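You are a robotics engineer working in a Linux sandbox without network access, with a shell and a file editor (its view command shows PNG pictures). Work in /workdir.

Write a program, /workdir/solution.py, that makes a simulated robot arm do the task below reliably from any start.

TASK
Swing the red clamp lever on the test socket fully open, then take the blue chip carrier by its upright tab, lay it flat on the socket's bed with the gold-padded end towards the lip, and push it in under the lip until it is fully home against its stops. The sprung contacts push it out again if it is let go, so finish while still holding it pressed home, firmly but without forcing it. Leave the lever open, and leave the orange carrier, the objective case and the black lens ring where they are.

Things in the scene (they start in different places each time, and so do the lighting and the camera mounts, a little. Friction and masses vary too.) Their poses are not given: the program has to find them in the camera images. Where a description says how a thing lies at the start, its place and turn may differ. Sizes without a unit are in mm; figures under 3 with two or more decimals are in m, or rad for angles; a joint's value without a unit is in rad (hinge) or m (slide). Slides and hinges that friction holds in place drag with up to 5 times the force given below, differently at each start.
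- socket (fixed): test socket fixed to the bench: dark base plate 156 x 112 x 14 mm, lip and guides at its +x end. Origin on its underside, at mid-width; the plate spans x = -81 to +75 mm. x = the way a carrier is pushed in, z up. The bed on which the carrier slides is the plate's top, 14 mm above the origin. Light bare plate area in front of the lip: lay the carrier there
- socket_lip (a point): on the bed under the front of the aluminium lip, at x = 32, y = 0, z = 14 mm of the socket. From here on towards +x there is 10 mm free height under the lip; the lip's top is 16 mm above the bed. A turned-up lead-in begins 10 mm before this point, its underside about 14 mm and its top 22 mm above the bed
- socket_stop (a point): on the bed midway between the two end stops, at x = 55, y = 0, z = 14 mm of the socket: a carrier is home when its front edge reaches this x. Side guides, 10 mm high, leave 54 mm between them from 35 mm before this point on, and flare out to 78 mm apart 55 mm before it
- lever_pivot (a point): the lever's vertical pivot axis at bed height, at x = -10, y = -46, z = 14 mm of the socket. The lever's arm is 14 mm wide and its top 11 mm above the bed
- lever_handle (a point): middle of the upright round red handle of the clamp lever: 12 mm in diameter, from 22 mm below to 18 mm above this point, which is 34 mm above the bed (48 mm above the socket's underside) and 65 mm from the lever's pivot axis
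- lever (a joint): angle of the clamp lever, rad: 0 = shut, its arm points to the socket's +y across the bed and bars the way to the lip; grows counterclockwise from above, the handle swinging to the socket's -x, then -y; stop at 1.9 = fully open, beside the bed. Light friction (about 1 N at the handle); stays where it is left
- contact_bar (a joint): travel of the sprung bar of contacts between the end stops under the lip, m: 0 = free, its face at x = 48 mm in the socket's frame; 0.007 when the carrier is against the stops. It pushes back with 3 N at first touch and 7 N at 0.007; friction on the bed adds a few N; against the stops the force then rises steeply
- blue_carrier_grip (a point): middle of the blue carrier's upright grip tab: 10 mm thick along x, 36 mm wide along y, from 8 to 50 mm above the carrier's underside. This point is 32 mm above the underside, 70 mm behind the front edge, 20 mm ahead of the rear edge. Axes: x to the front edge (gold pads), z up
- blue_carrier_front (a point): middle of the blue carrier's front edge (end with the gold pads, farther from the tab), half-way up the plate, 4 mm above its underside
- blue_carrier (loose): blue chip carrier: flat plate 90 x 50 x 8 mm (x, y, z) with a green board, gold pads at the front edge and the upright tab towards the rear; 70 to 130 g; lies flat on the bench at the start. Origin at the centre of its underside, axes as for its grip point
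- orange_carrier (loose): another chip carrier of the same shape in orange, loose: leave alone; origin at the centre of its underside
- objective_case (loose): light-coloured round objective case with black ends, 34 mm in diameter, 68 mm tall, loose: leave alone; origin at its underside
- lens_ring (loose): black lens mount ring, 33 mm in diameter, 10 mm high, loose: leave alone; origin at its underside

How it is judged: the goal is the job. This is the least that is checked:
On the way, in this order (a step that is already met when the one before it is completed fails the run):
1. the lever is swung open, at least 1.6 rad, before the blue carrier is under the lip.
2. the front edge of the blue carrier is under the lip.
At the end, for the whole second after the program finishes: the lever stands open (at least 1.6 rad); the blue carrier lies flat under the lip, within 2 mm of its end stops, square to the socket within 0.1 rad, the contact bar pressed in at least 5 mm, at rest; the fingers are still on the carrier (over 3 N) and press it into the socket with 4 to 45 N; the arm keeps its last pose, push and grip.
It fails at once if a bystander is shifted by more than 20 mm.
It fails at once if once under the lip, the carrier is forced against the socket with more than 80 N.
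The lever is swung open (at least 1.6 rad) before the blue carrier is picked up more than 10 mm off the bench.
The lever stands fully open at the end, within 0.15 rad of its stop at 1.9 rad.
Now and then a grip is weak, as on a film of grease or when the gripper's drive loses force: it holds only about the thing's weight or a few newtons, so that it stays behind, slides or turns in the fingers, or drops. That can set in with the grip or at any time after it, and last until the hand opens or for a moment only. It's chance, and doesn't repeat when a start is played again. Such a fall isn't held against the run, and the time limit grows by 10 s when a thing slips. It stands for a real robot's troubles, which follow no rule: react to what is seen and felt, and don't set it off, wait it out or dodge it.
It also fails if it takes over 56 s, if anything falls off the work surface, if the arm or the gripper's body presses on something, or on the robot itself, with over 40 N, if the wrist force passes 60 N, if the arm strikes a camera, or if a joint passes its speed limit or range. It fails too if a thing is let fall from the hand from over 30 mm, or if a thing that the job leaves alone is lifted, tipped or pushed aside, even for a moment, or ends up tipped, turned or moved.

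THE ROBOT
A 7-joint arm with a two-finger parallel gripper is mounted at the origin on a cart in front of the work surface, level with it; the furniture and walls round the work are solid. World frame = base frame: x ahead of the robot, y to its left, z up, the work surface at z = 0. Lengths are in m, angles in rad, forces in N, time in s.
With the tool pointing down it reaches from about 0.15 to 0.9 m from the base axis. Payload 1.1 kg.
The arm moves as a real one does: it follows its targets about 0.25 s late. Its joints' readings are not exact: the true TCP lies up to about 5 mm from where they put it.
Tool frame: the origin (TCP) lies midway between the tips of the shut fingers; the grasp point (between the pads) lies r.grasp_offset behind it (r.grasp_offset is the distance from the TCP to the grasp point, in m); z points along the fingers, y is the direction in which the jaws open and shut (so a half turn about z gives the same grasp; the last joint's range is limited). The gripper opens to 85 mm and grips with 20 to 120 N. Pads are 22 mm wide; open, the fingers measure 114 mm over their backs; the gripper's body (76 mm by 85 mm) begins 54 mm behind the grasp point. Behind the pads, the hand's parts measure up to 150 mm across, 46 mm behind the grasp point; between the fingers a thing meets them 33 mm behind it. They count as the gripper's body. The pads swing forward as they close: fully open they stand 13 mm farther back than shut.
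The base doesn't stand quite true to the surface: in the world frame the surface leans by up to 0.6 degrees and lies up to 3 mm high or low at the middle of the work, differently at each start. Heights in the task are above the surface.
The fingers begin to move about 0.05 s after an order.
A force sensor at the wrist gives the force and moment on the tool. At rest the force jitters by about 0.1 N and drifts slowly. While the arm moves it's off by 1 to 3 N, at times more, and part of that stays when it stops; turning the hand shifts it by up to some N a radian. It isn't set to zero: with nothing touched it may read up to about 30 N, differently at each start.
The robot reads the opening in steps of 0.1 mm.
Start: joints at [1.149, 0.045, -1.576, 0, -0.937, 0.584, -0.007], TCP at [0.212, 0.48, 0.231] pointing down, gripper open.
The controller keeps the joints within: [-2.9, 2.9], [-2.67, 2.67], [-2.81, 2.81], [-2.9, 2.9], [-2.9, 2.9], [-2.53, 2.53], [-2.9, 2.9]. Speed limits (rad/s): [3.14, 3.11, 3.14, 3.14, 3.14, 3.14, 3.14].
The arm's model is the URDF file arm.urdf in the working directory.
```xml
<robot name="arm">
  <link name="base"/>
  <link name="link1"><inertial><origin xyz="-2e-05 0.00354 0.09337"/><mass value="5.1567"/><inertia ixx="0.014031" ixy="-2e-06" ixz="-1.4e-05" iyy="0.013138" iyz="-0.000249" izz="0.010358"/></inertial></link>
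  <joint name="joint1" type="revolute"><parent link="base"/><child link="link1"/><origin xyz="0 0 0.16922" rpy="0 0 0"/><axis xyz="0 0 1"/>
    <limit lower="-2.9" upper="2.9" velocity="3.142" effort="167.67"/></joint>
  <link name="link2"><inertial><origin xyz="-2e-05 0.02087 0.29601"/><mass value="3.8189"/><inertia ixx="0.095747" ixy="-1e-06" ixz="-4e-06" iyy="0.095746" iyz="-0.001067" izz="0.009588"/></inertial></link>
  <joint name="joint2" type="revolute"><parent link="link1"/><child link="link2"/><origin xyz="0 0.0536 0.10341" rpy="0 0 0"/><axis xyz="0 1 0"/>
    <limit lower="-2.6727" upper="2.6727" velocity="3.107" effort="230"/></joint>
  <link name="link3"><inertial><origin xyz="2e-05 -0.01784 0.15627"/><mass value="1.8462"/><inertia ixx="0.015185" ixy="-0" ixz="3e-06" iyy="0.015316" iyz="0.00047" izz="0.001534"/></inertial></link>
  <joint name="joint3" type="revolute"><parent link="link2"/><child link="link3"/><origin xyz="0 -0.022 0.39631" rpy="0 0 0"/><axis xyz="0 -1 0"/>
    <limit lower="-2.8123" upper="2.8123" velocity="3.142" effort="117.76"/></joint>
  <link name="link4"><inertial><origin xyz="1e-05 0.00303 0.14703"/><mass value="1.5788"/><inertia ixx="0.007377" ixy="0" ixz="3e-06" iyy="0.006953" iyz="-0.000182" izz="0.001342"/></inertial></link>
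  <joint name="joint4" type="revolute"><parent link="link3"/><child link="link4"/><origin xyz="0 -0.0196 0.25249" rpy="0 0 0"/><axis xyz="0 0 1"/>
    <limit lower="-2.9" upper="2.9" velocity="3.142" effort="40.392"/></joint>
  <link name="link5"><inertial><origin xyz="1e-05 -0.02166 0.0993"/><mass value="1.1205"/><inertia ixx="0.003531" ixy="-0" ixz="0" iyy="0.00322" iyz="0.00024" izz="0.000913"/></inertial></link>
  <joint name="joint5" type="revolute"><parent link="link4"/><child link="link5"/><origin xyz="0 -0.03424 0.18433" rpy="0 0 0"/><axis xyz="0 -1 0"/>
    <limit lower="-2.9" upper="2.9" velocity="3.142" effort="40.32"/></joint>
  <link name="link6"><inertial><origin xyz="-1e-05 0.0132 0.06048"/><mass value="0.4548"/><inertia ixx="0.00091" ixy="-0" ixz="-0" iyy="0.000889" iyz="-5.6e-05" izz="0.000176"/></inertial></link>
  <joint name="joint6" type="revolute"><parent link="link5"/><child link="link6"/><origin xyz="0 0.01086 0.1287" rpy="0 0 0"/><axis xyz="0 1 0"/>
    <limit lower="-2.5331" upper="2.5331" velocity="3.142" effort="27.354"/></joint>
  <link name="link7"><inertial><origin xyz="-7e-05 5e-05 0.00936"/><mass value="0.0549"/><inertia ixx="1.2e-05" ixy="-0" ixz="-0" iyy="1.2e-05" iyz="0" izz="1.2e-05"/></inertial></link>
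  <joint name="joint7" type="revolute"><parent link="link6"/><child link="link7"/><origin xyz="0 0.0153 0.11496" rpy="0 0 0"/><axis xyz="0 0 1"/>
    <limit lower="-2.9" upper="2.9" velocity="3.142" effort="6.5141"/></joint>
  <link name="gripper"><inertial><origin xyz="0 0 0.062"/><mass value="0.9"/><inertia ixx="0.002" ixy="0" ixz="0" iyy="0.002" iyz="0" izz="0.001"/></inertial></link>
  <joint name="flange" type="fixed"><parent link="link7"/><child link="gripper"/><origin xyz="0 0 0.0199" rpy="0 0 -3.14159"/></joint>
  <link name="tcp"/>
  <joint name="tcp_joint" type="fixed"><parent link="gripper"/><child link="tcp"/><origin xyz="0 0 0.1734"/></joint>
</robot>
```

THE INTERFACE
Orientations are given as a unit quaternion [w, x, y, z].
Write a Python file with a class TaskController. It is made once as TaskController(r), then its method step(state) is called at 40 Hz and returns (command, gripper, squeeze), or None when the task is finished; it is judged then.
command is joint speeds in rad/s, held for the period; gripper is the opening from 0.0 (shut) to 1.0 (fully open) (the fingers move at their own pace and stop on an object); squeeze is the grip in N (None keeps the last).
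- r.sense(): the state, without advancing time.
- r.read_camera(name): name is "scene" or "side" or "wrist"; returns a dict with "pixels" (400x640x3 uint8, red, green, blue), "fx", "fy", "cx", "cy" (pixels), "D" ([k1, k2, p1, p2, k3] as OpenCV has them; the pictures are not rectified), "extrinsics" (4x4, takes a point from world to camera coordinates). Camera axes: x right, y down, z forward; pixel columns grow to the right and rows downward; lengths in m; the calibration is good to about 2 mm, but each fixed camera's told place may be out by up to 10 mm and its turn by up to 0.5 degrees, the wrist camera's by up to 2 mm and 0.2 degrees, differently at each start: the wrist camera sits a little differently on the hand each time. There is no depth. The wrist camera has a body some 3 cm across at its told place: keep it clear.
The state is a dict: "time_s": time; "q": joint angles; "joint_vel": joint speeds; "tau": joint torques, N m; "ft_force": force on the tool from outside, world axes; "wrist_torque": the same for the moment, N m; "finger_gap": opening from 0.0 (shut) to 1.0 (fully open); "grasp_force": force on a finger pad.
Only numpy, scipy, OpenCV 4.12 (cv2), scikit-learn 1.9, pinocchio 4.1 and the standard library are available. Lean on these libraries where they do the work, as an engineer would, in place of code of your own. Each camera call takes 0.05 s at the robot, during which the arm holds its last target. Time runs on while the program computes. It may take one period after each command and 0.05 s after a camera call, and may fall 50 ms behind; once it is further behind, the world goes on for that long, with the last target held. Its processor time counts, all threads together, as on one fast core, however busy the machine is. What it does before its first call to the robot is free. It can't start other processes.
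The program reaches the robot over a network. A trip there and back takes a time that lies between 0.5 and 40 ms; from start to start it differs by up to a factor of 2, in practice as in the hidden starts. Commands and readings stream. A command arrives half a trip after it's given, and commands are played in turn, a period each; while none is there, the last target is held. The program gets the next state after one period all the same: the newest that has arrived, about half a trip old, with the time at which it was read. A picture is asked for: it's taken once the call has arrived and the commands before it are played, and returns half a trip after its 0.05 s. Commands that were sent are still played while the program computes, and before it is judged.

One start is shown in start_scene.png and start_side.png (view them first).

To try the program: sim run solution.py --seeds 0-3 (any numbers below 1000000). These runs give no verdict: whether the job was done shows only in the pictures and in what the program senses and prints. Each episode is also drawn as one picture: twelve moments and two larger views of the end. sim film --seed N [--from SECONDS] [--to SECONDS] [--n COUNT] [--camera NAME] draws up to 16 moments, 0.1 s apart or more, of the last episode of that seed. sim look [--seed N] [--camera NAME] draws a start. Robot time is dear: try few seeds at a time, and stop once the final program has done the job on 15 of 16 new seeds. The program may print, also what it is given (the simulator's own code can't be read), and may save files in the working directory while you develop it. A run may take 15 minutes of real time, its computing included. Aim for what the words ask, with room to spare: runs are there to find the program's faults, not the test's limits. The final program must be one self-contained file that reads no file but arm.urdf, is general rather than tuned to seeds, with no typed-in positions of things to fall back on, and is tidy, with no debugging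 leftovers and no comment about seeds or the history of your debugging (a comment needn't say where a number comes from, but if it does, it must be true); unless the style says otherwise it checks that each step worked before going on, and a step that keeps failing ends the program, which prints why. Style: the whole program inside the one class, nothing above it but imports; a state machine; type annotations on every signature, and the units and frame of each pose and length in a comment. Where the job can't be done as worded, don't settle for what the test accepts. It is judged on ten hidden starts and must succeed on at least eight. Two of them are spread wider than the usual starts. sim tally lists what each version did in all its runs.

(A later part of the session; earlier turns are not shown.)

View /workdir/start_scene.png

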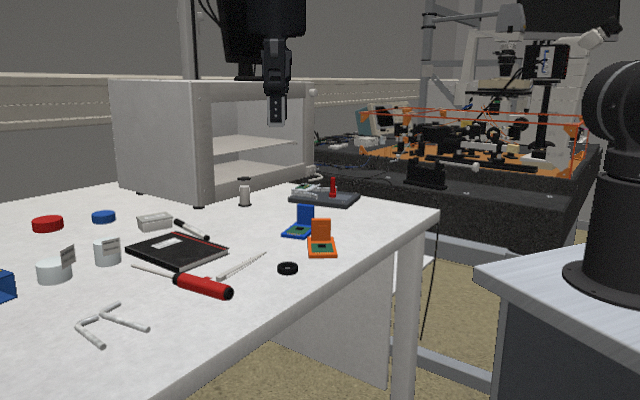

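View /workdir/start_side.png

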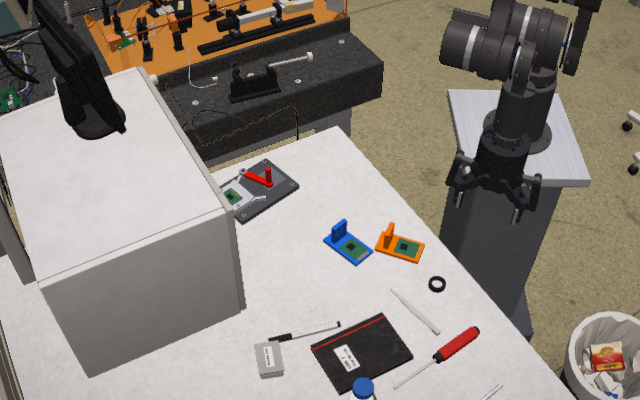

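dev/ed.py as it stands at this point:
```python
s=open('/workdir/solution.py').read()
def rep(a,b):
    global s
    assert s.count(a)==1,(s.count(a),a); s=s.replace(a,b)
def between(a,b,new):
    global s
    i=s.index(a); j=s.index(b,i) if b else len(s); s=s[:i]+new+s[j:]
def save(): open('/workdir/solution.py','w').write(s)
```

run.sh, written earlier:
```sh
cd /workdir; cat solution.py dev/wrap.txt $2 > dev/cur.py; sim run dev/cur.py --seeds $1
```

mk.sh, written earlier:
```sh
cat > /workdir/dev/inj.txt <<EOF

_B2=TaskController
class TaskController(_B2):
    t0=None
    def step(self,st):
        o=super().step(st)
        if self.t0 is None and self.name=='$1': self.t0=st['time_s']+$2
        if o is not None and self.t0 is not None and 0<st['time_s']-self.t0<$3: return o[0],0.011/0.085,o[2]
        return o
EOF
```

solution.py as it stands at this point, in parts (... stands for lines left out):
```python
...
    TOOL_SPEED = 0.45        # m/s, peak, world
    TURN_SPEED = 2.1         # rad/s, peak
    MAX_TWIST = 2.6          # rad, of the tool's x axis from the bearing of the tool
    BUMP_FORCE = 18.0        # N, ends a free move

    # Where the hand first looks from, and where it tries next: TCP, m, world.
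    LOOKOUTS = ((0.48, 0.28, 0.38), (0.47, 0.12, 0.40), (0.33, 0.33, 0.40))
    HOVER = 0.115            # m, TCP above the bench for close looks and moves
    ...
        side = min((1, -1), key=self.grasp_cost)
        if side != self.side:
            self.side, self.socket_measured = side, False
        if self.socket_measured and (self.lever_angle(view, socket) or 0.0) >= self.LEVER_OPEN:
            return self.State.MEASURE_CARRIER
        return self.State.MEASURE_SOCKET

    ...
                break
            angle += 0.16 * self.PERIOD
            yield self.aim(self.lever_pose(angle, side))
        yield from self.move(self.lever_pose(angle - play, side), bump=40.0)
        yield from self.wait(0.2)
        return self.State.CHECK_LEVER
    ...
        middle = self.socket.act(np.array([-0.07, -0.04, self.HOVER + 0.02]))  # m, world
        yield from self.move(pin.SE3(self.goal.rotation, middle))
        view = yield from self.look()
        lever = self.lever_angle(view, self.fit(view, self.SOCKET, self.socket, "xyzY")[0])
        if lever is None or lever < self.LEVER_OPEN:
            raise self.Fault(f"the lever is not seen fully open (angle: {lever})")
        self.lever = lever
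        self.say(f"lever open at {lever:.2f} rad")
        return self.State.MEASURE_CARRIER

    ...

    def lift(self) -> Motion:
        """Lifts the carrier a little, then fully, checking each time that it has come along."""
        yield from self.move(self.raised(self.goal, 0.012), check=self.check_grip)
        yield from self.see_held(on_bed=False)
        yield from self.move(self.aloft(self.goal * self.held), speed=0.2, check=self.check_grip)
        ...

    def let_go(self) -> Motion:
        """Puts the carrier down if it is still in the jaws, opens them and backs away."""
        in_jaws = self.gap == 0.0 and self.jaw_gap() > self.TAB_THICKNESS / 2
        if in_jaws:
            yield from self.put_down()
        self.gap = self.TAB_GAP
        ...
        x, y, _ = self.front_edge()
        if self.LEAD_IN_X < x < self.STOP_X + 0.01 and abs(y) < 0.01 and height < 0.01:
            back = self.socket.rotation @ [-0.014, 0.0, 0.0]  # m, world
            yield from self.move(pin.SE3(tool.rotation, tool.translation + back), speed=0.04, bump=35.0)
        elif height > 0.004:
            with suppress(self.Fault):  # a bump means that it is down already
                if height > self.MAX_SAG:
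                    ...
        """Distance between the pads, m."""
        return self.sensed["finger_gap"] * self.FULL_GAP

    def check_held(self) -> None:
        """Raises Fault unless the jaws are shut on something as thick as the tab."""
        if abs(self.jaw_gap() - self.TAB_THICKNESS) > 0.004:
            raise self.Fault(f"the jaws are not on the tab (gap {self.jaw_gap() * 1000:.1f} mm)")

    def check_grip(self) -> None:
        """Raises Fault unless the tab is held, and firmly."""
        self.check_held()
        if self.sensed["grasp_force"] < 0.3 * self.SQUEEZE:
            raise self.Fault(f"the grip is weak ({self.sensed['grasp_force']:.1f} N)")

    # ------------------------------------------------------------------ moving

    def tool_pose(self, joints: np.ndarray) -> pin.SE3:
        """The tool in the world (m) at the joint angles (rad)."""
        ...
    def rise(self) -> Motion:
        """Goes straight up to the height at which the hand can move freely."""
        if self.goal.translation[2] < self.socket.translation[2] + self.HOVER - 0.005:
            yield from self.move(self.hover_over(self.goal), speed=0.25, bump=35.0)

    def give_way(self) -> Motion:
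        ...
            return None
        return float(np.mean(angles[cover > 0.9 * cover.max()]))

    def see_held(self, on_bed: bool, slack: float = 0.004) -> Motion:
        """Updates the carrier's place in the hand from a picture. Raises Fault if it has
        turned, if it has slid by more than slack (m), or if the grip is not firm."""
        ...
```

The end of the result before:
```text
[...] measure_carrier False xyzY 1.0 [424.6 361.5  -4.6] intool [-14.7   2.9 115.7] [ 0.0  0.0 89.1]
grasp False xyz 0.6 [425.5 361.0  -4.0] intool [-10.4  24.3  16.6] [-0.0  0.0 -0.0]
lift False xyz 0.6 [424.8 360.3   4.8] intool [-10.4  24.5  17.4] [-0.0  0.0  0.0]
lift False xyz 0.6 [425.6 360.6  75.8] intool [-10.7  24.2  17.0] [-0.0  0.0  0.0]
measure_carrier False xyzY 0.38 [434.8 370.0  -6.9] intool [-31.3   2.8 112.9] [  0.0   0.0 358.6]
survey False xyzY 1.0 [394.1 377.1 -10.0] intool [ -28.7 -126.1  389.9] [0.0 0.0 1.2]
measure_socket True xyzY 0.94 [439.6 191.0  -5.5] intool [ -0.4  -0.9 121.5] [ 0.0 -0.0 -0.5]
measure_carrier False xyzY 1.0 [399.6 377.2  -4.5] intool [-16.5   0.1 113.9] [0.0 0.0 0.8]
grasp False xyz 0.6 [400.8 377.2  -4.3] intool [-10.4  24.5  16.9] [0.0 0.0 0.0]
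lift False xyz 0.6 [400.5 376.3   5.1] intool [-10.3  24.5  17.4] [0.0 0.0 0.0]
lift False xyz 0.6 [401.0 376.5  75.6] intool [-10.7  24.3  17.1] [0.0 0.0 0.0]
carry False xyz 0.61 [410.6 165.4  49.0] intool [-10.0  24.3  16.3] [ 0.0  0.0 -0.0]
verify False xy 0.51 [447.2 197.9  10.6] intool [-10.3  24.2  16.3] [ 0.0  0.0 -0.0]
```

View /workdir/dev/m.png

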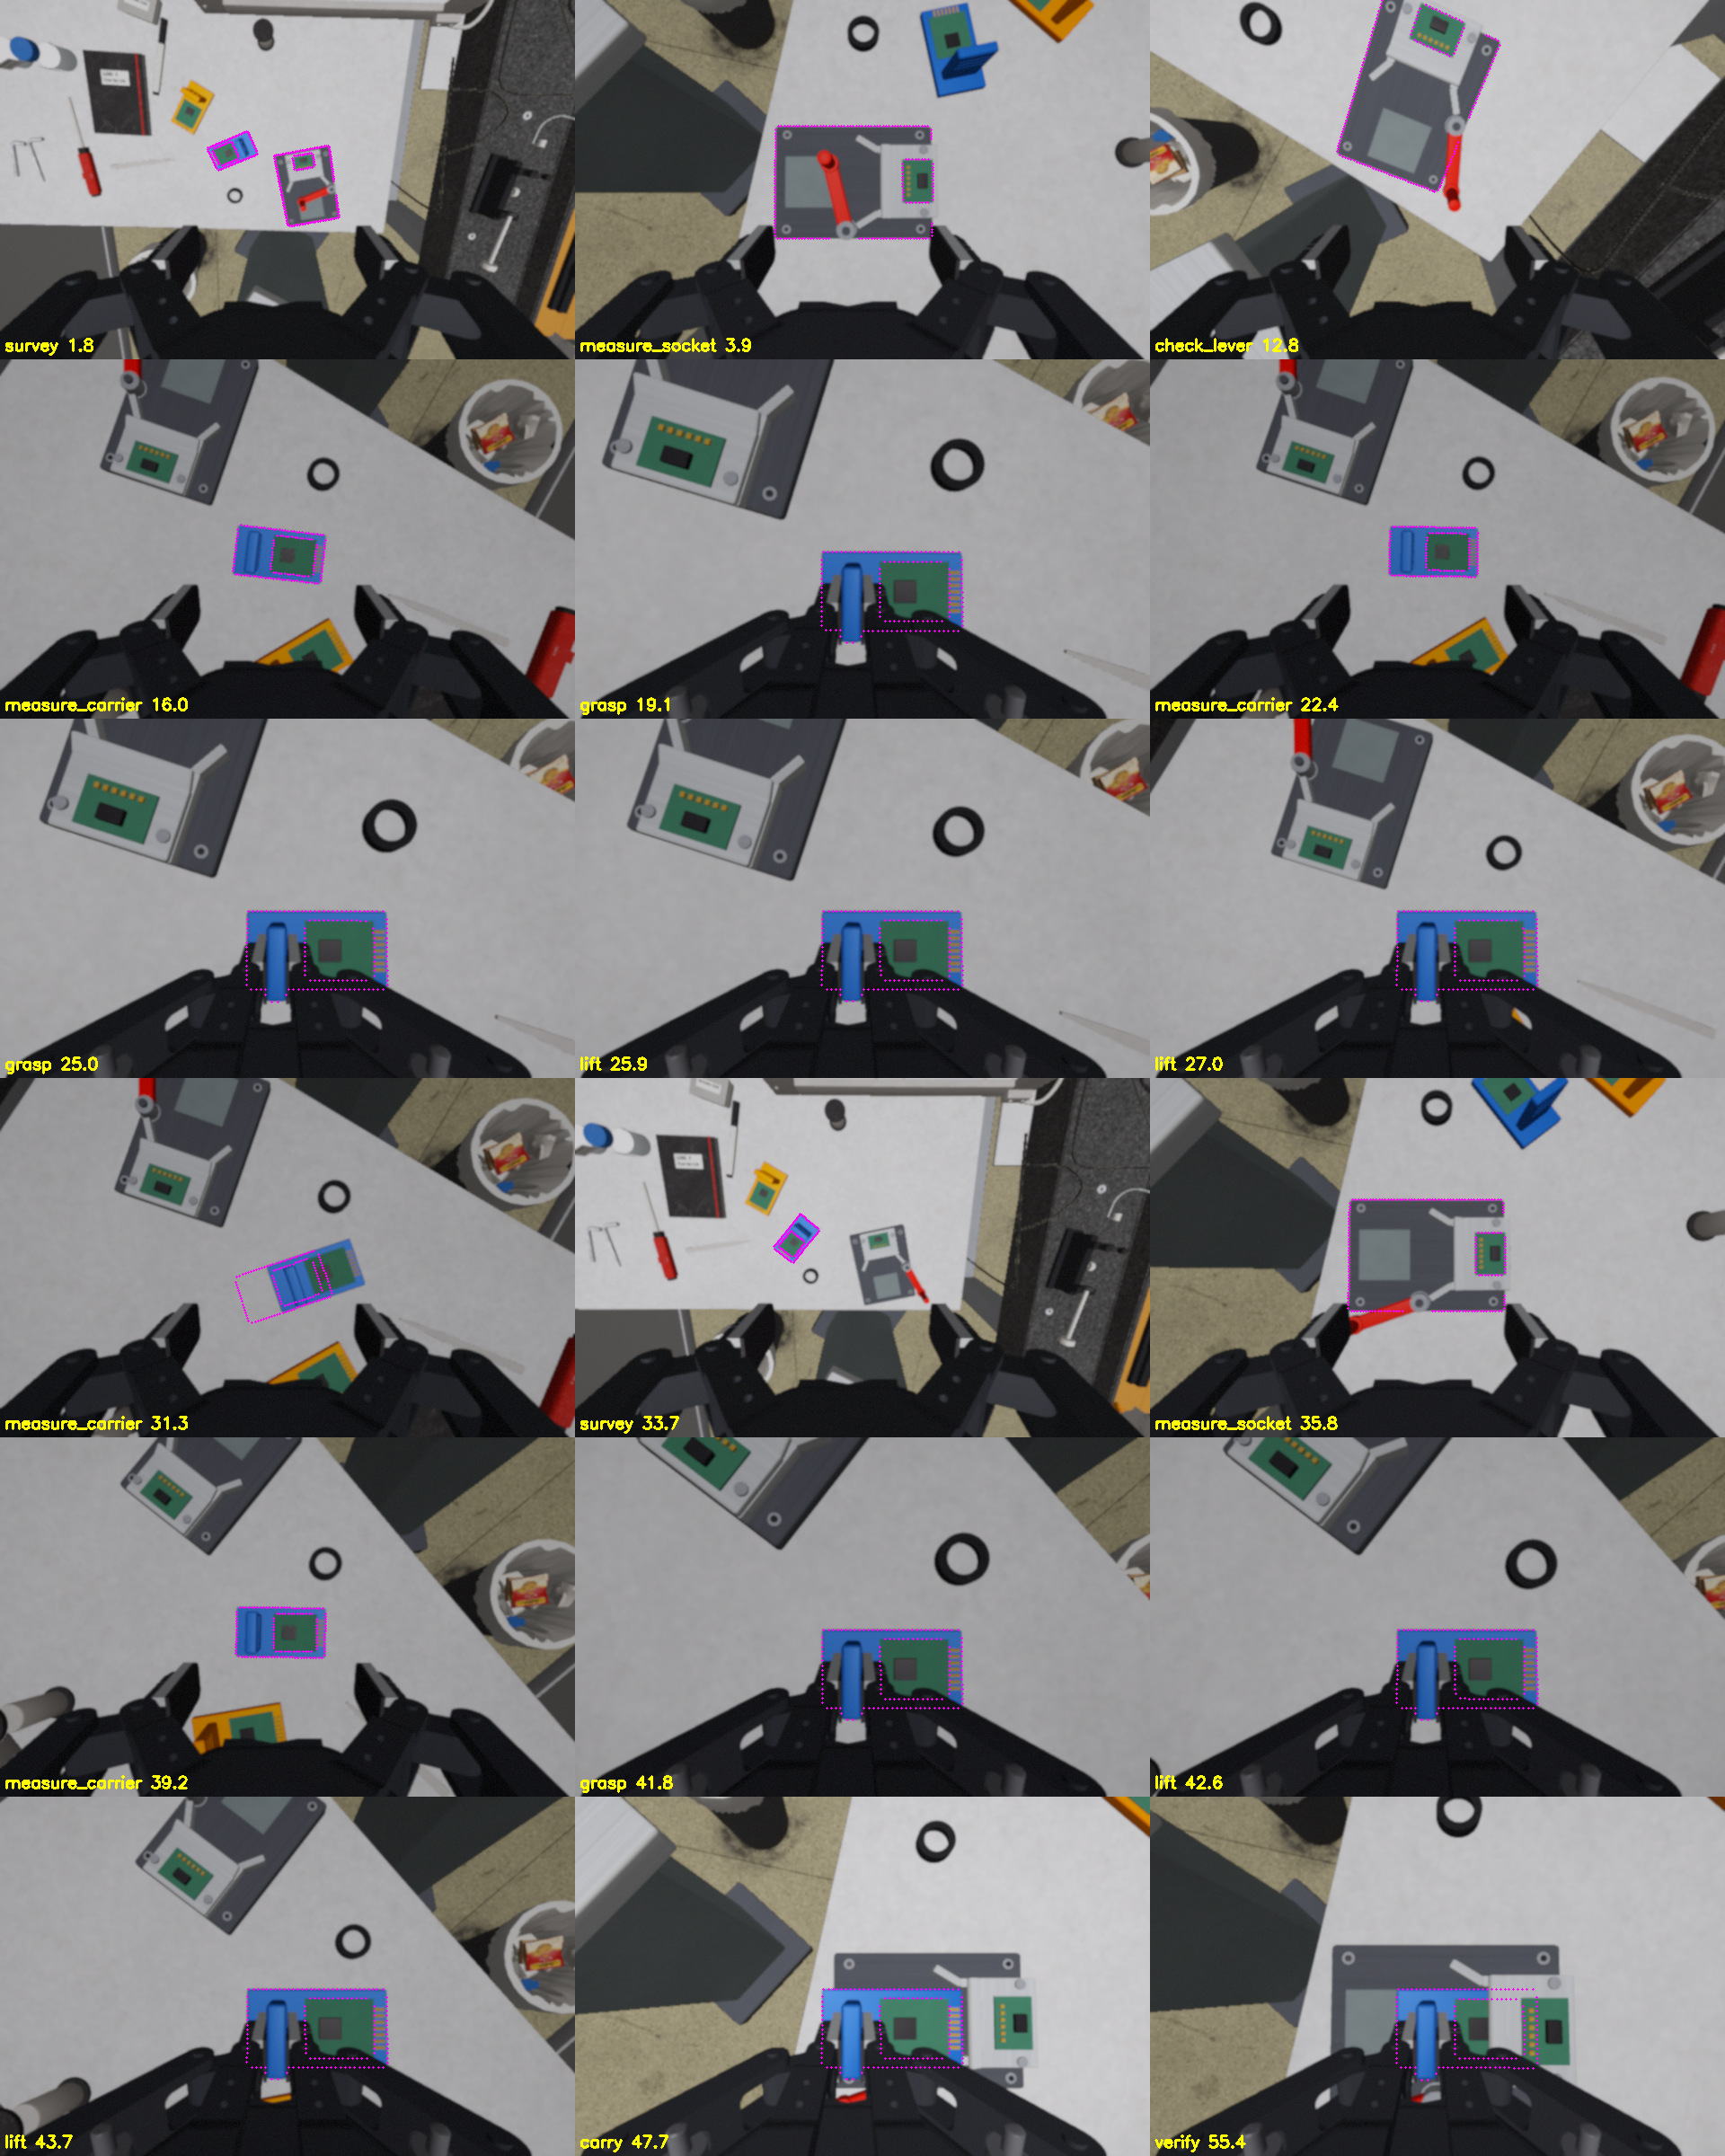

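```bash
cd /workdir; python3 - <<'E'
import sys; sys.path.insert(0,'dev')
from ed import *
rep('''        in_jaws = self.gap == 0.0 and self.jaw_gap() > self.TAB_THICKNESS / 2
''','''        yield from self.wait(0.2)  # empty jaws finish closing
        in_jaws = self.gap == 0.0 and self.jaw_gap() > self.TAB_THICKNESS - self.GAP_SLACK
''')
rep("self.raised(self.goal, 0.012), check=self.check_grip)","self.raised(self.goal, 0.012), bump=self.PARTING_FORCE,\n                             check=self.check_grip)")
rep("ends a free move\n","ends a free move\n    PARTING_FORCE = 35.0     # N, ends a move that starts in contact\n")
rep("speed=0.25, bump=35.0","speed=0.25, bump=self.PARTING_FORCE")
rep("side), bump=40.0)","side), bump=self.PARTING_FORCE)")
rep("back), speed=0.04, bump=35.0)","back), speed=0.04,\n                                 bump=self.PARTING_FORCE)")
rep("    SQUEEZE =","    GAP_SLACK = 0.004        # m, of the gap from the tab's thickness while it is held\n    SQUEEZE =")
between("    def check_held","    # ------------------------------------------------------------------ moving",'''    def check_held(self) -> None:
        """Raises Fault if the jaws have shut with no tab between them."""
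        if self.jaw_gap() < self.TAB_THICKNESS - self.GAP_SLACK:
            raise self.Fault("the tab is not in the jaws")

    def check_grip(self) -> None:
        """Raises Fault unless the jaws lie flat and firmly on the tab."""
        self.check_held()
        gap, force = self.jaw_gap(), self.sensed["grasp_force"]  # m, N
        if gap > self.TAB_THICKNESS + self.GAP_SLACK or force < 0.3 * self.SQUEEZE:
            raise self.Fault(f"the grip is poor ({force:.1f} N at a gap of {gap * 1000:.1f} mm)")

''')
rep('''        if self.socket_measured and (self.lever_angle(view, socket) or 0.0) >= self.LEVER_OPEN:
            return''','''        if self.socket_measured and self.read_lever(view) >= self.LEVER_OPEN:
            return''')
between("        lever = self.lever_angle(view, self.fit(","        self.say(f\"lever open",'''        self.lever = lever = self.read_lever(view)
        if lever < self.LEVER_OPEN:
            raise self.Fault(f"the lever is not seen fully open ({lever:.2f} rad)")
''')
rep("self.lever = lever = self.read_lever","lever = self.read_lever")
rep("    def see_held(",'''    def read_lever(self, view: View) -> float:
        """The lever's angle (rad) on the socket as this view shows it; shut if it is not seen."""
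        socket, _ = self.fit(view, self.SOCKET, self.socket, "xyzY")
        return self.lever_angle(view, socket) or 0.0

    def see_held(''')
save()
E
cat solution.py; awk 'length>105' solution.py;  bash dev/mk.sh carry 0.5 0.11; bash dev/run.sh 41 dev/inj.txt
```

```text
from collections import Counter
from contextlib import suppress
from dataclasses import dataclass
from enum import Enum, auto
from itertools import product
from typing import Any, Callable, Generator

import cv2
import numpy as np
import pinocchio as pin
from scipy.optimize import least_squares


class TaskController:
    """Opens the socket's lever, then presses the blue carrier home and holds it there.

    A state machine: each state is a generator that yields one set of joint speeds per
    period and returns the next state, or raises Fault, which leads to its recovery state.

    Units are m, rad, N and s. Poses are pin.SE3. Frames: world (the robot's base), tool
    (the TCP), and socket and carrier as the task describes them.
    """

    class State(Enum):
        SURVEY = auto()
        MEASURE_SOCKET = auto()
        SWING_LEVER = auto()
        CHECK_LEVER = auto()
        MEASURE_CARRIER = auto()
        GRASP = auto()
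        LIFT = auto()
        CARRY = auto()
        LAY = auto()
        PUSH = auto()
        VERIFY = auto()
        LET_GO = auto()
        DONE = auto()

    class Fault(Exception):
        """A step did not work; the message says why."""

    @dataclass
    class View:
        """A wrist picture, prepared for fitting."""
        camera: pin.SE3                  # m, pose of the camera in the world
        tool: pin.SE3                    # m, pose of the tool in the world
        matrix: np.ndarray               # px, camera matrix
        distortion: np.ndarray
        shades: dict[str, np.ndarray]    # how strongly each pixel has a colour
        masks: dict[str, np.ndarray]     # whether each pixel has a colour

    Motion = Generator[np.ndarray, None, Any]
    Box = tuple[str, tuple[float, float, float], tuple[float, float, float]]

    PERIOD = 0.025           # s
    MAX_FAULTS = 4           # per state
    JOINT_SPEED = 2.6        # rad/s
    TOOL_SPEED = 0.45        # m/s, peak, world
    TURN_SPEED = 2.1         # rad/s, peak
    MAX_TWIST = 2.6          # rad, of the tool's x axis from the bearing of the tool
    BUMP_FORCE = 18.0        # N, ends a free move
    PARTING_FORCE = 35.0     # N, ends a move that starts in contact

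    # Where the hand first looks from, and where it tries next: TCP, m, world.
    LOOKOUTS = ((0.48, 0.28, 0.38), (0.47, 0.12, 0.40), (0.33, 0.33, 0.40))
    HOVER = 0.115            # m, TCP above the bench for close looks and moves
    CARRY_HEIGHT = 0.082     # m, carrier's underside above the bench; clears all loose things
    MAX_SAG = 0.038          # m, more than the carrier can slide down and still be in the jaws

    # Shapes as boxes (colour, low corner, high corner), m, in the thing's own frame.
    # A box without height is a marking; a box without colour only hides others.
    SOCKET = (("dark", (-0.081, -0.056, 0.0), (0.075, 0.056, 0.014)),
              ("green", (0.0435, -0.020, 0.031), (0.0715, 0.020, 0.031)),
              ("", (0.020, -0.037, 0.014), (0.077, 0.037, 0.0305)),
              ("", (-0.022, -0.058, 0.014), (0.002, -0.034, 0.034)))
    CARRIER = (("blue", (-0.045, -0.025, 0.0), (0.045, 0.025, 0.008)),
               ("green", (-0.0075, -0.019, 0.0085), (0.0365, 0.019, 0.0085)),
               ("blue", (-0.030, -0.018, 0.008), (-0.020, 0.018, 0.050)))
    CARRIER_UNDER_LIP = CARRIER + (("", (0.008, -0.035, 0.0), (0.050, 0.035, 0.015)),)

    # Socket frame, m and rad.
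    BED_Z = 0.014
    LAY_X = 0.006            # carrier's front edge when it is laid down
    LEAD_IN_X = 0.022
    STOP_X = 0.055
    PIVOT = (-0.010, -0.046, 0.0)
    LEVER_RADIUS = 0.065
    LEVER_ARM_Z = 0.025
    HANDLE_TOP_Z = 0.066
    HANDLE_DIAMETER = 0.012
    SWING_Z = 0.043          # TCP while it swings the lever
    LEVER_STOP = 1.9
    LEVER_OPEN = 1.82        # least angle that counts as fully open

    # Carrier frame, m.
    FRONT = (0.045, 0.0, 0.0)
    GRIP = (-0.025, 0.0, 0.036)
    TAB_THICKNESS = 0.010
    LEAN = 0.3               # rad, about the jaws' axis: tucks the camera in over the carrier

    FULL_GAP = 0.085         # m, between the pads
    LEVER_GAP = 0.026        # m
    TAB_GAP = 0.032          # m
    GAP_SLACK = 0.004        # m, of the gap from the tab's thickness while it is held
    SQUEEZE = 80.0           # N
    BED_FORCE = 3.0          # N, down on the bed while sliding
    HOME_FORCE = 18.0        # N, into the socket at the end

    def __init__(self, r: Any) -> None:
        cv2.setNumThreads(1)
        self.robot = r
        self.model = pin.buildModelFromUrdf("arm.urdf")
        self.data = self.model.createData()
        self.tcp = self.model.getFrameId("tcp")

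        self.sensed: dict[str, Any] = {}
        self.joints = np.zeros(7)            # rad, the arm's target
        self.posture = np.zeros(7)           # rad, preferred joint angles
        self.goal = pin.SE3.Identity()       # m, target of the tool in the world
        self.gap = self.FULL_GAP             # m, ordered opening
        self.force_zero = np.zeros(3)        # N, world

        self.socket = pin.SE3.Identity()     # m, socket in the world
        self.carrier = pin.SE3.Identity()    # m, where the carrier lies or is to be put, world
        self.held = pin.SE3.Identity()       # m, carrier in the tool frame
        self.lever = 0.0                     # rad
        self.side = 1                        # +1: camera on the carrier's -y side
        self.socket_measured = False
        self.machine = self.run()

    def step(self, state: dict[str, Any]) -> tuple[np.ndarray, float, float] | None:
        self.sensed = state
        speeds = next(self.machine, None)
        if speeds is None:
            return None
        return speeds, self.gap / self.FULL_GAP, self.SQUEEZE

    # ------------------------------------------------------------------ state machine

    def run(self) -> Motion:
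        """Plays the states until the job is done or one of them keeps failing."""
        S = self.State
        table = {  # state: (action, state after a fault)
            S.SURVEY: (self.survey, S.SURVEY),
            S.MEASURE_SOCKET: (self.measure_socket, S.SURVEY),
            S.SWING_LEVER: (self.swing_lever, S.MEASURE_SOCKET),
            S.CHECK_LEVER: (self.check_lever, S.MEASURE_SOCKET),
            S.MEASURE_CARRIER: (self.measure_carrier, S.SURVEY),
            S.GRASP: (self.grasp, S.LET_GO),
            S.LIFT: (self.lift, S.LET_GO),
            S.CARRY: (self.carry, S.LET_GO),
            S.LAY: (self.lay, S.LET_GO),
            S.PUSH: (self.push, S.LET_GO),
            S.VERIFY: (self.verify, S.LET_GO),
            S.LET_GO: (self.let_go, S.LET_GO),
        }
        self.joints = np.array(self.sensed["q"])
        self.posture = self.joints.copy()
        self.goal = self.tool_pose(self.joints)
        self.tare()
        faults: Counter = Counter()
        state = S.SURVEY
        while state is not S.DONE:
            action, recovery = table[state]
            try:
                state = yield from action()
            except self.Fault as fault:
                faults[state] += 1
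                self.say(f"{state.name} failed: {fault}")
                if faults[state] >= self.MAX_FAULTS:
                    self.say(f"giving up: {state.name} keeps failing")
                    return
                state = recovery

    def survey(self) -> Motion:
        """Finds the socket and the blue carrier from high above the bench."""
        self.gap = self.FULL_GAP
        yield from self.rise()
        for spot in self.LOOKOUTS:
            yield from self.move(self.upright(np.array(spot), np.arctan2(spot[1], spot[0])))
            view = yield from self.look()
            socket = self.socket if self.socket_measured else self.detect(view, self.SOCKET)
            carrier = self.detect(view, self.CARRIER)
            if socket is not None and carrier is not None:
                break
        else:
            raise self.Fault(f"no {'socket' if socket is None else 'flat blue carrier'} in sight")
        self.socket, self.carrier = socket, carrier
        side = min((1, -1), key=self.grasp_cost)
        if side != self.side:
            self.side, self.socket_measured = side, False
        if self.socket_measured and self.read_lever(view) >= self.LEVER_OPEN:
            return self.State.MEASURE_CARRIER
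        return self.State.MEASURE_SOCKET

    def measure_socket(self) -> Motion:
        """Measures socket and lever with the hand turned as it will be for the push,
        so that errors of the camera's mount cancel."""
        self.gap = self.FULL_GAP
        self.socket_measured = False
        yield from self.rise()
        pushing = self.seat(self.STOP_X) * self.grip_pose(self.side)
        beside = self.socket.act(np.array([0.0, 0.035 * self.side, self.HOVER]))  # m, world
        yield from self.move(pin.SE3(pushing.rotation, beside))
        view = yield from self.look()
        socket, match = self.fit(view, self.SOCKET, self.socket, "xyzY")
        lever = self.lever_angle(view, socket)
        if match < 0.6 or lever is None:
            raise self.Fault(f"socket and lever not made out (outline match {match:.2f})")
        self.socket, self.lever, self.socket_measured = socket, lever, True
        self.say(f"socket at {socket.translation.round(4)} m, lever at {lever:.2f} rad")
        return self.State.MEASURE_CARRIER if lever >= self.LEVER_OPEN else self.State.SWING_LEVER

    def swing_lever(self) -> Motion:
        """Straddles the handle with the jaws and pushes it round until it meets its stop."""
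        play = (self.LEVER_GAP - self.HANDLE_DIAMETER) / 2 / self.LEVER_RADIUS  # rad
        side = min((1, -1), key=lambda s: max(abs(self.twist(self.lever_pose(a, s)))
                                              for a in (self.lever, self.LEVER_STOP)))
        self.gap = self.LEVER_GAP
        start = self.lever_pose(self.lever, side)
        yield from self.move(self.raised(start, 0.04))
        yield from self.settle(0.003)
        yield from self.move(start, speed=0.1, bump=10.0)
        yield from self.settle(0.003)

        near = max(self.LEVER_STOP + play - 0.09, self.lever)  # rad, of the hand
        yield from self.follow(lambda s: self.lever_pose(self.lever + s * (near - self.lever), side),
                               0.4 + 1.2 * (near - self.lever), self.BUMP_FORCE)
        yield from self.settle(0.002)
        angle = near
        while angle < self.LEVER_STOP + play + 0.16:
            forward = self.socket.rotation @ [-np.cos(angle), -np.sin(angle), 0.0]
            if -self.force() @ forward > 10.0:
                break
            angle += 0.16 * self.PERIOD
            yield self.aim(self.lever_pose(angle, side))
        yield from self.move(self.lever_pose(angle - play, side), bump=self.PARTING_FORCE)
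        yield from self.wait(0.2)
        return self.State.CHECK_LEVER

    def check_lever(self) -> Motion:
        """Lifts the hand off the handle and reads the lever's angle."""
        yield from self.rise()
        self.gap = self.FULL_GAP
        middle = self.socket.act(np.array([-0.07, -0.04, self.HOVER + 0.02]))  # m, world
        yield from self.move(pin.SE3(self.goal.rotation, middle))
        view = yield from self.look()
        lever = self.read_lever(view)
        if lever < self.LEVER_OPEN:
            raise self.Fault(f"the lever is not seen fully open ({lever:.2f} rad)")
        self.say(f"lever open at {lever:.2f} rad")
        return self.State.MEASURE_CARRIER

    def measure_carrier(self) -> Motion:
        """Measures the carrier from close by; after a fall it may not lie level."""
        self.gap = self.FULL_GAP
        level = self.levelled(self.carrier)
        beside = pin.SE3(np.eye(3), np.array([0.02, 0.025 * self.side, 0.0]))  # m, carrier frame
        yield from self.move(self.hover_over(level * beside * self.grip_pose(self.side)))
        view = yield from self.look()
        pose, match = self.fit(view, self.CARRIER, level, "xyzY")
        tilted, tilted_match = self.fit(view, self.CARRIER, pose, "xyzRPY")
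        if self.tilt(tilted) > 0.08 and tilted_match > match + 0.05:
            pose, match = tilted, tilted_match
        if match < 0.5 or self.tilt(pose) > 0.6:
            raise self.Fault(f"no carrier to grasp (match {match:.2f}, tilt {self.tilt(pose):.2f})")
        self.carrier = pose
        self.say(f"carrier at {pose.translation.round(4)} m, tilt {self.tilt(pose):.2f} rad")
        return self.State.GRASP

    def grasp(self) -> Motion:
        """Takes the tab by its broad faces, so that the push does not rest on friction."""
        self.gap = self.TAB_GAP
        grip = self.carrier * self.grip_pose(self.side)
        self.held = grip.actInv(self.carrier)
        yield from self.move(self.raised(grip, 0.055))
        yield from self.settle(0.004)
        yield from self.move(grip, speed=0.11, bump=10.0)
        yield from self.settle(0.002)
        self.tare()
        self.gap = 0.0
        yield from self.wait(0.6)
        self.check_grip()
        x, y, z = self.front_edge()
        skew = np.linalg.norm(pin.log3(self.socket.rotation.T @ self.carrier.rotation))  # rad
        on_bed = (abs(z - self.BED_Z) < 0.006 and abs(y) < 0.006 and skew < 0.12
                  and -0.01 < x < self.STOP_X + 0.005)
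        yield from self.see_held(on_bed, slack=0.008)
        return self.State.PUSH if on_bed else self.State.LIFT

    def lift(self) -> Motion:
        """Lifts the carrier a little, then fully, checking each time that it has come along."""
        yield from self.move(self.raised(self.goal, 0.012), bump=self.PARTING_FORCE,
                             check=self.check_grip)
        yield from self.see_held(on_bed=False)
        yield from self.move(self.aloft(self.goal * self.held), speed=0.2, check=self.check_grip)
        yield from self.see_held(on_bed=False)
        return self.State.CARRY

    def carry(self) -> Motion:
        """Carries the carrier over everything else and down towards the bed. A grip that
        weakens on the way is dealt with there, where the carrier can be put down."""
        yield from self.move(self.aloft(self.seat(self.LAY_X)), speed=0.25, check=self.check_held)
        self.carrier = self.seat(self.LAY_X)
        yield from self.settle(0.015)
        above = self.raised(self.carrier, self.MAX_SAG) * self.held.inverse()
        yield from self.move(above, speed=0.15, check=self.check_held)
        yield from self.see_held(on_bed=False)
        return self.State.LAY

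    def lay(self) -> Motion:
        """Lowers the carrier in front of the lip until the bed is felt."""
        above = self.raised(self.seat(self.LAY_X), 0.006) * self.held.inverse()
        yield from self.move(above, speed=0.06, bump=8.0, check=self.check_held)
        yield from self.settle(0.002)
        self.tare()
        while self.socket_force()[2] < self.BED_FORCE:
            self.check_grip()
            if self.front_edge()[2] < self.BED_Z - 0.006:
< truncated lines 320-533 >
...P_FORCE,
             check: Callable[[], None] | None = None) -> Motion:
        """Moves in a straight line to a tool pose (world) at up to speed (m/s), turning
        the way round that keeps the last joint within its range."""
        start = self.goal
        shift = end.translation - start.translation  # m, world
        swing = (np.arctan2(end.translation[1], end.translation[0])
                 - np.arctan2(start.translation[1], start.translation[0]))
        turn = swing + self.twist(end) - self.twist(start)  # rad, about the world's z
        lean = pin.log3((pin.rpy.rpyToMatrix(0.0, 0.0, turn) @ start.rotation).T @ end.rotation)

        def path(share: float) -> pin.SE3:
            rotation = pin.rpy.rpyToMatrix(0.0, 0.0, share * turn) @ start.rotation
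            return pin.SE3(rotation @ pin.exp3(share * lean), start.translation + share * shift)

        duration = np.pi / 2 * max(np.linalg.norm(shift) / speed, abs(turn) / self.TURN_SPEED,
                                   np.linalg.norm(lean), 0.25)
        yield from self.follow(path, duration, bump, check)

    def rise(self) -> Motion:
        """Goes straight up to the height at which the hand can move freely."""
        if self.goal.translation[2] < self.socket.translation[2] + self.HOVER - 0.005:
            yield from self.move(self.hover_over(self.goal), speed=0.25, bump=self.PARTING_FORCE)

    def give_way(self) -> Motion:
        """Takes the target back to where the arm is, and a little away from a contact."""
        pose = self.tool_pose(self.sensed["q"])
        away = 0.002 * self.force() / np.linalg.norm(self.force())  # m, world
        for _ in range(12):
            yield self.aim(pin.SE3(pose.rotation, pose.translation + away))

    def wait(self, duration: float) -> Motion:
        for _ in range(round(duration / self.PERIOD)):
            yield np.zeros(7)

    def settle(self, tolerance: float) -> Motion:
        """Waits, a second at most, until the tool rests or is within tolerance (m) of its goal."""
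        for _ in range(round(1.0 / self.PERIOD)):
            error = self.goal.actInv(self.tool_pose(self.sensed["q"]))
            off = max(np.linalg.norm(error.translation), 0.1 * np.linalg.norm(pin.log3(error.rotation)))
            if off < tolerance or np.abs(self.sensed["joint_vel"]).max() < 0.003:
                return
            yield np.zeros(7)

    def nudge(self, velocity: np.ndarray, spin: np.ndarray) -> np.ndarray:
        """Joint speeds (rad/s) for one period at a tool velocity (m/s, socket frame)
        and spin (rad/s, world)."""
        shift = self.socket.rotation @ velocity * self.PERIOD
        return self.aim(pin.SE3(pin.exp3(spin * self.PERIOD) @ self.goal.rotation,
                                self.goal.translation + shift))

    def glide(self, speed: float) -> np.ndarray:
        """One period along the socket's x at speed (m/s): resting lightly on the bed, yielding
        sideways to the guides, and keeping the carrier square although the wrist gives."""
        _, side, up = self.socket_force()
        side -= np.clip(side, -1.5, 1.5)
        carrier = self.tool_pose(self.sensed["q"]) * self.held
        skew = pin.log3(self.socket.rotation @ carrier.rotation.T)  # rad, world
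        return self.nudge(np.array([speed, np.clip(0.0006 * side, -0.01, 0.01),
                                    np.clip(0.00022 * (up - self.BED_FORCE), -0.003, 0.003)]),
                          1.5 * skew)

    # ------------------------------------------------------------------ seeing

    def look(self) -> Motion:
        """Lets the arm come to rest and returns a View."""
        yield from self.settle(0.002)
        picture = self.robot.read_camera("wrist")
        self.sensed = self.robot.sense()
        return self.prepare(picture, self.tool_pose(self.sensed["q"]))

    def prepare(self, picture: dict[str, Any], tool: pin.SE3) -> View:
        """Evens out haze and tint, taking the hand as black and the bench as white."""
        pixels = cv2.GaussianBlur(picture["pixels"].astype(np.float32), (3, 3), 0.7)
        few = pixels[::8, ::8].reshape(-1, 3)
        few = few[np.argsort(few.sum(axis=1))]
        black = 0.8 * np.median(few[:len(few) // 10], axis=0)
        white = np.median(few[-len(few) // 4:], axis=0)
        rgb = np.maximum((pixels - black) / (white - black), 0.0)
        hue, saturation, value = cv2.split(cv2.cvtColor(rgb, cv2.COLOR_RGB2HSV))
        chroma = saturation * value
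        masks = {"red": (chroma > 0.22) & ((hue < 14) | (hue > 335)),
                 "green": (chroma > 0.08) & (hue > 90) & (hue < 180) & (value < 0.85),
                 "blue": (chroma > 0.17) & (hue > 198) & (hue < 250)}
        masks["dark"] = (value < 0.78) & (chroma < 0.2)
        light = (picture["pixels"].astype(np.float32) / white) ** 2.2
        red, green, blue = cv2.split(cv2.GaussianBlur(light, (3, 3), 0.7))
        shades = {"dark": -(red + green + blue) / 3,
                  "green": 2 * (2 * green - red - blue),
                  "blue": blue - 2 * red}
        matrix = np.array([[picture["fx"], 0.0, picture["cx"]],
                           [0.0, picture["fy"], picture["cy"]], [0.0, 0.0, 1.0]])
        camera = pin.SE3(np.asarray(picture["extrinsics"])).inverse()
        return self.View(camera, tool, matrix, np.asarray(picture["D"]), shades,
                         {name: mask.astype(np.float32) for name, mask in masks.items()})

    @staticmethod
    def project(view: View, pose: pin.SE3, points: np.ndarray) -> np.ndarray:
        """Pixels of points (m) given in the frame of a pose (world)."""
        seen = view.camera.actInv(pose)
        return cv2.projectPoints(points, pin.log3(seen.rotation), seen.translation,
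                                 view.matrix, view.distortion)[0][:, 0]

    @staticmethod
    def sample(image: np.ndarray, pixels: np.ndarray) -> np.ndarray:
        """The image's values at an (n, m, 2) array of pixels."""
        return cv2.remap(image, pixels.astype(np.float32), None, cv2.INTER_LINEAR,
                         borderMode=cv2.BORDER_REPLICATE)

    def detect(self, view: View, shape: tuple[Box, ...]) -> pin.SE3 | None:
        """Pose (world) of a thing lying level on the bench, or None. Each green patch is tried
        as its board, at the heading that puts its plate on pixels of the plate's colour."""
        (colour, low, high), (_, board_low, board_high) = shape[:2]
        board = np.add(board_low, board_high) / 2  # m, the thing's frame
        grid = np.array(list(product(np.linspace(low[0] + 0.003, high[0] - 0.003, 12),
                                     np.linspace(low[1] + 0.003, high[1] - 0.003, 9), [high[2]])))
        for _, part_low, part_high in (box for box in shape if box[0] != colour):
            grid = grid[~np.all((grid >= part_low)[:, :2] & (grid <= part_high)[:, :2], axis=1)]
        _, _, stats, centres = cv2.connectedComponentsWithStats(view.masks["green"].astype(np.uint8))
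        best, best_match = None, 0.55
        for centre in centres[1:][stats[1:, cv2.CC_STAT_AREA] > 60]:
            ray = view.camera.rotation @ np.r_[
                cv2.undistortPoints(centre[None, None], view.matrix, view.distortion)[0, 0], 1.0]
            spot = view.camera.translation + ray * (board[2] - view.camera.translation[2]) / ray[2]
            turns = [pin.rpy.rpyToMatrix(0.0, 0.0, yaw) for yaw in np.arange(0.0, 2 * np.pi, 0.1)]
            poses = [pin.SE3(turn, spot - turn @ board) for turn in turns]
            pixels = np.array([self.project(view, pose, grid) for pose in poses])
            cover = self.sample(view.masks[colour], pixels).mean(axis=1)
            if cover.max() > 0.5:
                pose, match = self.fit(view, shape, poses[cover.argmax()], "xyY")
                pose, match = self.fit(view, shape, pose, "xyzY")
                if match > best_match:
                    best, best_match = pose, match
        return best

    @staticmethod
    def outline(shape: tuple[Box, ...], eye: np.ndarray) -> tuple[np.ndarray, ...]:
        """Points on the shape's outline as seen from eye, the same points a little along their
        edges, the middles of their boxes (all m, the shape's frame), and their colours."""
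        parts = []
        for index, (colour, *corners) in enumerate(shape):
            low, high = corners = np.array(corners)
            facing = np.array([eye < low, eye > high])
            flat = low[2] == high[2]
            for along, i, j in product(range(3 if colour else 0), (0, 1), (0, 1)):
                a, b = (axis for axis in range(3) if axis != along)
                on_outline = (along < 2 and j == 1) if flat else facing[i, a] != facing[j, b]
                if not on_outline:
                    continue
                steps = np.arange(low[along] + 0.003, high[along] - 0.002, 0.003)
                points = np.zeros((len(steps), 3))
                points[:, along], points[:, a], points[:, b] = steps, corners[i, a], corners[j, b]
                for other, (_, other_low, other_high) in enumerate(shape):
                    if other != index and other_low[2] < other_high[2]:
                        hits = (np.array([other_low, other_high])[:, None] - eye) / (points - eye)
                        enter, leave = hits.min(axis=0).max(axis=1), hits.max(axis=0).min(axis=1)
                        points = points[(enter > leave) | (flat & (enter > 1.0))]
                parts.append((points, points + 0.001 * np.eye(3)[along],
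                              np.tile((low + high) / 2, (len(points), 1)),
                              np.full(len(points), colour)))
        return tuple(np.concatenate(column) for column in zip(*parts))

    def fit(self, view: View, shape: tuple[Box, ...], pose: pin.SE3,
            freedom: str) -> tuple[pin.SE3, float]:
        """Refines a pose (world) so that the shape's outline lies on the picture's edges.
        freedom names what may change: x, y, z, Roll, Pitch, Yaw, in the shape's frame.
        Returns the pose and the share of the outline that matches."""
        basis = np.diag([0.001] * 3 + [0.02] * 3)[:, ["xyzRPY".index(name) for name in freedom]]
        match = 0.0
        for reach in (14, 9, 5, 3):  # px, searched to each side of the outline
            points, ahead, middles, colours = self.outline(shape, pose.actInv(view.camera.translation))
            pixels = self.project(view, pose, points)
            normals = (self.project(view, pose, ahead) - pixels)[:, ::-1] * [1.0, -1.0]
            normals /= np.linalg.norm(normals, axis=1, keepdims=True)
            outward = np.sum(normals * (pixels - self.project(view, pose, middles)), axis=1)
            normals *= np.sign(outward)[:, None]

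            offsets = np.arange(-reach, reach + 0.1, 0.25)  # px, outward
            lines = pixels[:, None] + offsets[None, :, None] * normals[:, None]
            drop = np.zeros(lines.shape[:2])
            for colour in set(colours):
                rows = colours == colour
                inner, outer = (self.sample(view.shades[colour], lines[rows] + by * normals[rows, None])
                                for by in (-1.0, 1.0))
                drop[rows] = inner - outer
            peak = np.argmax(drop * (1.0 - 0.4 * (offsets / reach) ** 2), axis=1)
            found = drop[np.arange(len(peak)), peak] > 0.06
            if found.sum() < 15:
                return pose, 0.0
            edges = pixels + offsets[peak, None] * normals

            def misses(change: np.ndarray) -> np.ndarray:
                moved = self.project(view, pose * pin.exp6(basis @ change), points[found])
                return np.sum((moved - edges[found]) * normals[found], axis=1)

            result = least_squares(misses, np.zeros(len(freedom)), loss="cauchy",
                                   f_scale=reach / 5, max_nfev=12, xtol=1e-3, ftol=1e-3)
            pose = pose * pin.exp6(basis @ result.x)
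            match = np.sum(np.abs(result.fun) < 1.2) / len(points)
        return pose, float(match)

    def lever_angle(self, view: View, socket: pin.SE3) -> float | None:
        """The angle (rad) at which arm and handle lie on red pixels, or None if there is none."""
        angles = np.arange(-0.15, self.LEVER_STOP + 0.2, 0.005)
        spine = [(radius, self.LEVER_ARM_Z) for radius in np.linspace(0.02, self.LEVER_RADIUS, 8)]
        spine += [(self.LEVER_RADIUS, z) for z in np.linspace(0.035, self.HANDLE_TOP_Z - 0.004, 4)]
        pixels = np.array([self.project(view, socket, self.on_lever(angles, *spot)) for spot in spine])
        cover = self.sample(cv2.GaussianBlur(view.masks["red"], (0, 0), 3.0), pixels).mean(axis=0)
        if cover.max() < 0.55:
            return None
        return float(np.mean(angles[cover > 0.9 * cover.max()]))

    def read_lever(self, view: View) -> float:
        """The lever's angle (rad) on the socket as this view shows it; shut if it is not seen."""
        socket, _ = self.fit(view, self.SOCKET, self.socket, "xyzY")
        return self.lever_angle(view, socket) or 0.0

    def see_held(self, on_bed: bool, slack: float = 0.004) -> Motion:
        """Updates the carrier's place in the hand from a picture. Raises Fault if it has
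        turned, if it has slid by more than slack (m), or if the grip is not firm."""
        view = yield from self.look()
        self.check_held()
        expected = view.tool * self.held
        shape, freedom = (self.CARRIER_UNDER_LIP, "xy") if on_bed else (self.CARRIER, "xyz")
        sags = (0.0,) if on_bed else (0.0, 0.012, 0.024)  # m
        pose, match = max((self.fit(view, shape, self.raised(expected, -sag), freedom)
                           for sag in sags), key=lambda fit: fit[1])
        if match < 0.25:
            raise self.Fault(f"the carrier is not seen in the hand (match {match:.2f})")
        self.held = view.tool.actInv(pose)
        slid = np.linalg.norm(pose.translation - expected.translation)  # m
        rolled, _ = self.fit(view, shape, pose, freedom + "R")
        turned = np.linalg.norm(pin.log3(pose.actInv(rolled).rotation))  # rad
        if slid > slack or turned > 0.1:
            raise self.Fault(f"the carrier slid {slid * 1000:.0f} mm and turned {turned:.2f} rad")
        self.check_grip()
seed 41: ran (40.34 s, 1.22 s of it while the program computed)
  peaks (forces smoothed over 0.04 s; joint_speed as a share of its limit): {'wrist_N': 22.14, 'joint_speed': 0.7}
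  printed:
    [  3.6 s] socket at [0.5148 0.1886 0.0016] m, lever at 0.28 rad
    [ 11.0 s] lever open at 1.90 rad
    [ 12.4 s] carrier at [0.6142 0.3337 0.0016] m, tilt 0.00 rad
    [ 17.7 s] CARRY failed: the tab is not in the jaws
    [ 22.0 s] carrier at [0.6163 0.3264 0.0013] m, tilt 0.00 rad
    [ 31.2 s] laid down, front edge at [ 0.007  -0.0002  0.0166] m in the socket
    [ 39.0 s] home: front edge at x = 0.0553 m, pressed with 16.6 N
seed 41 drawn, picture: /workdir/pics/film_17_41.png
1 run
```

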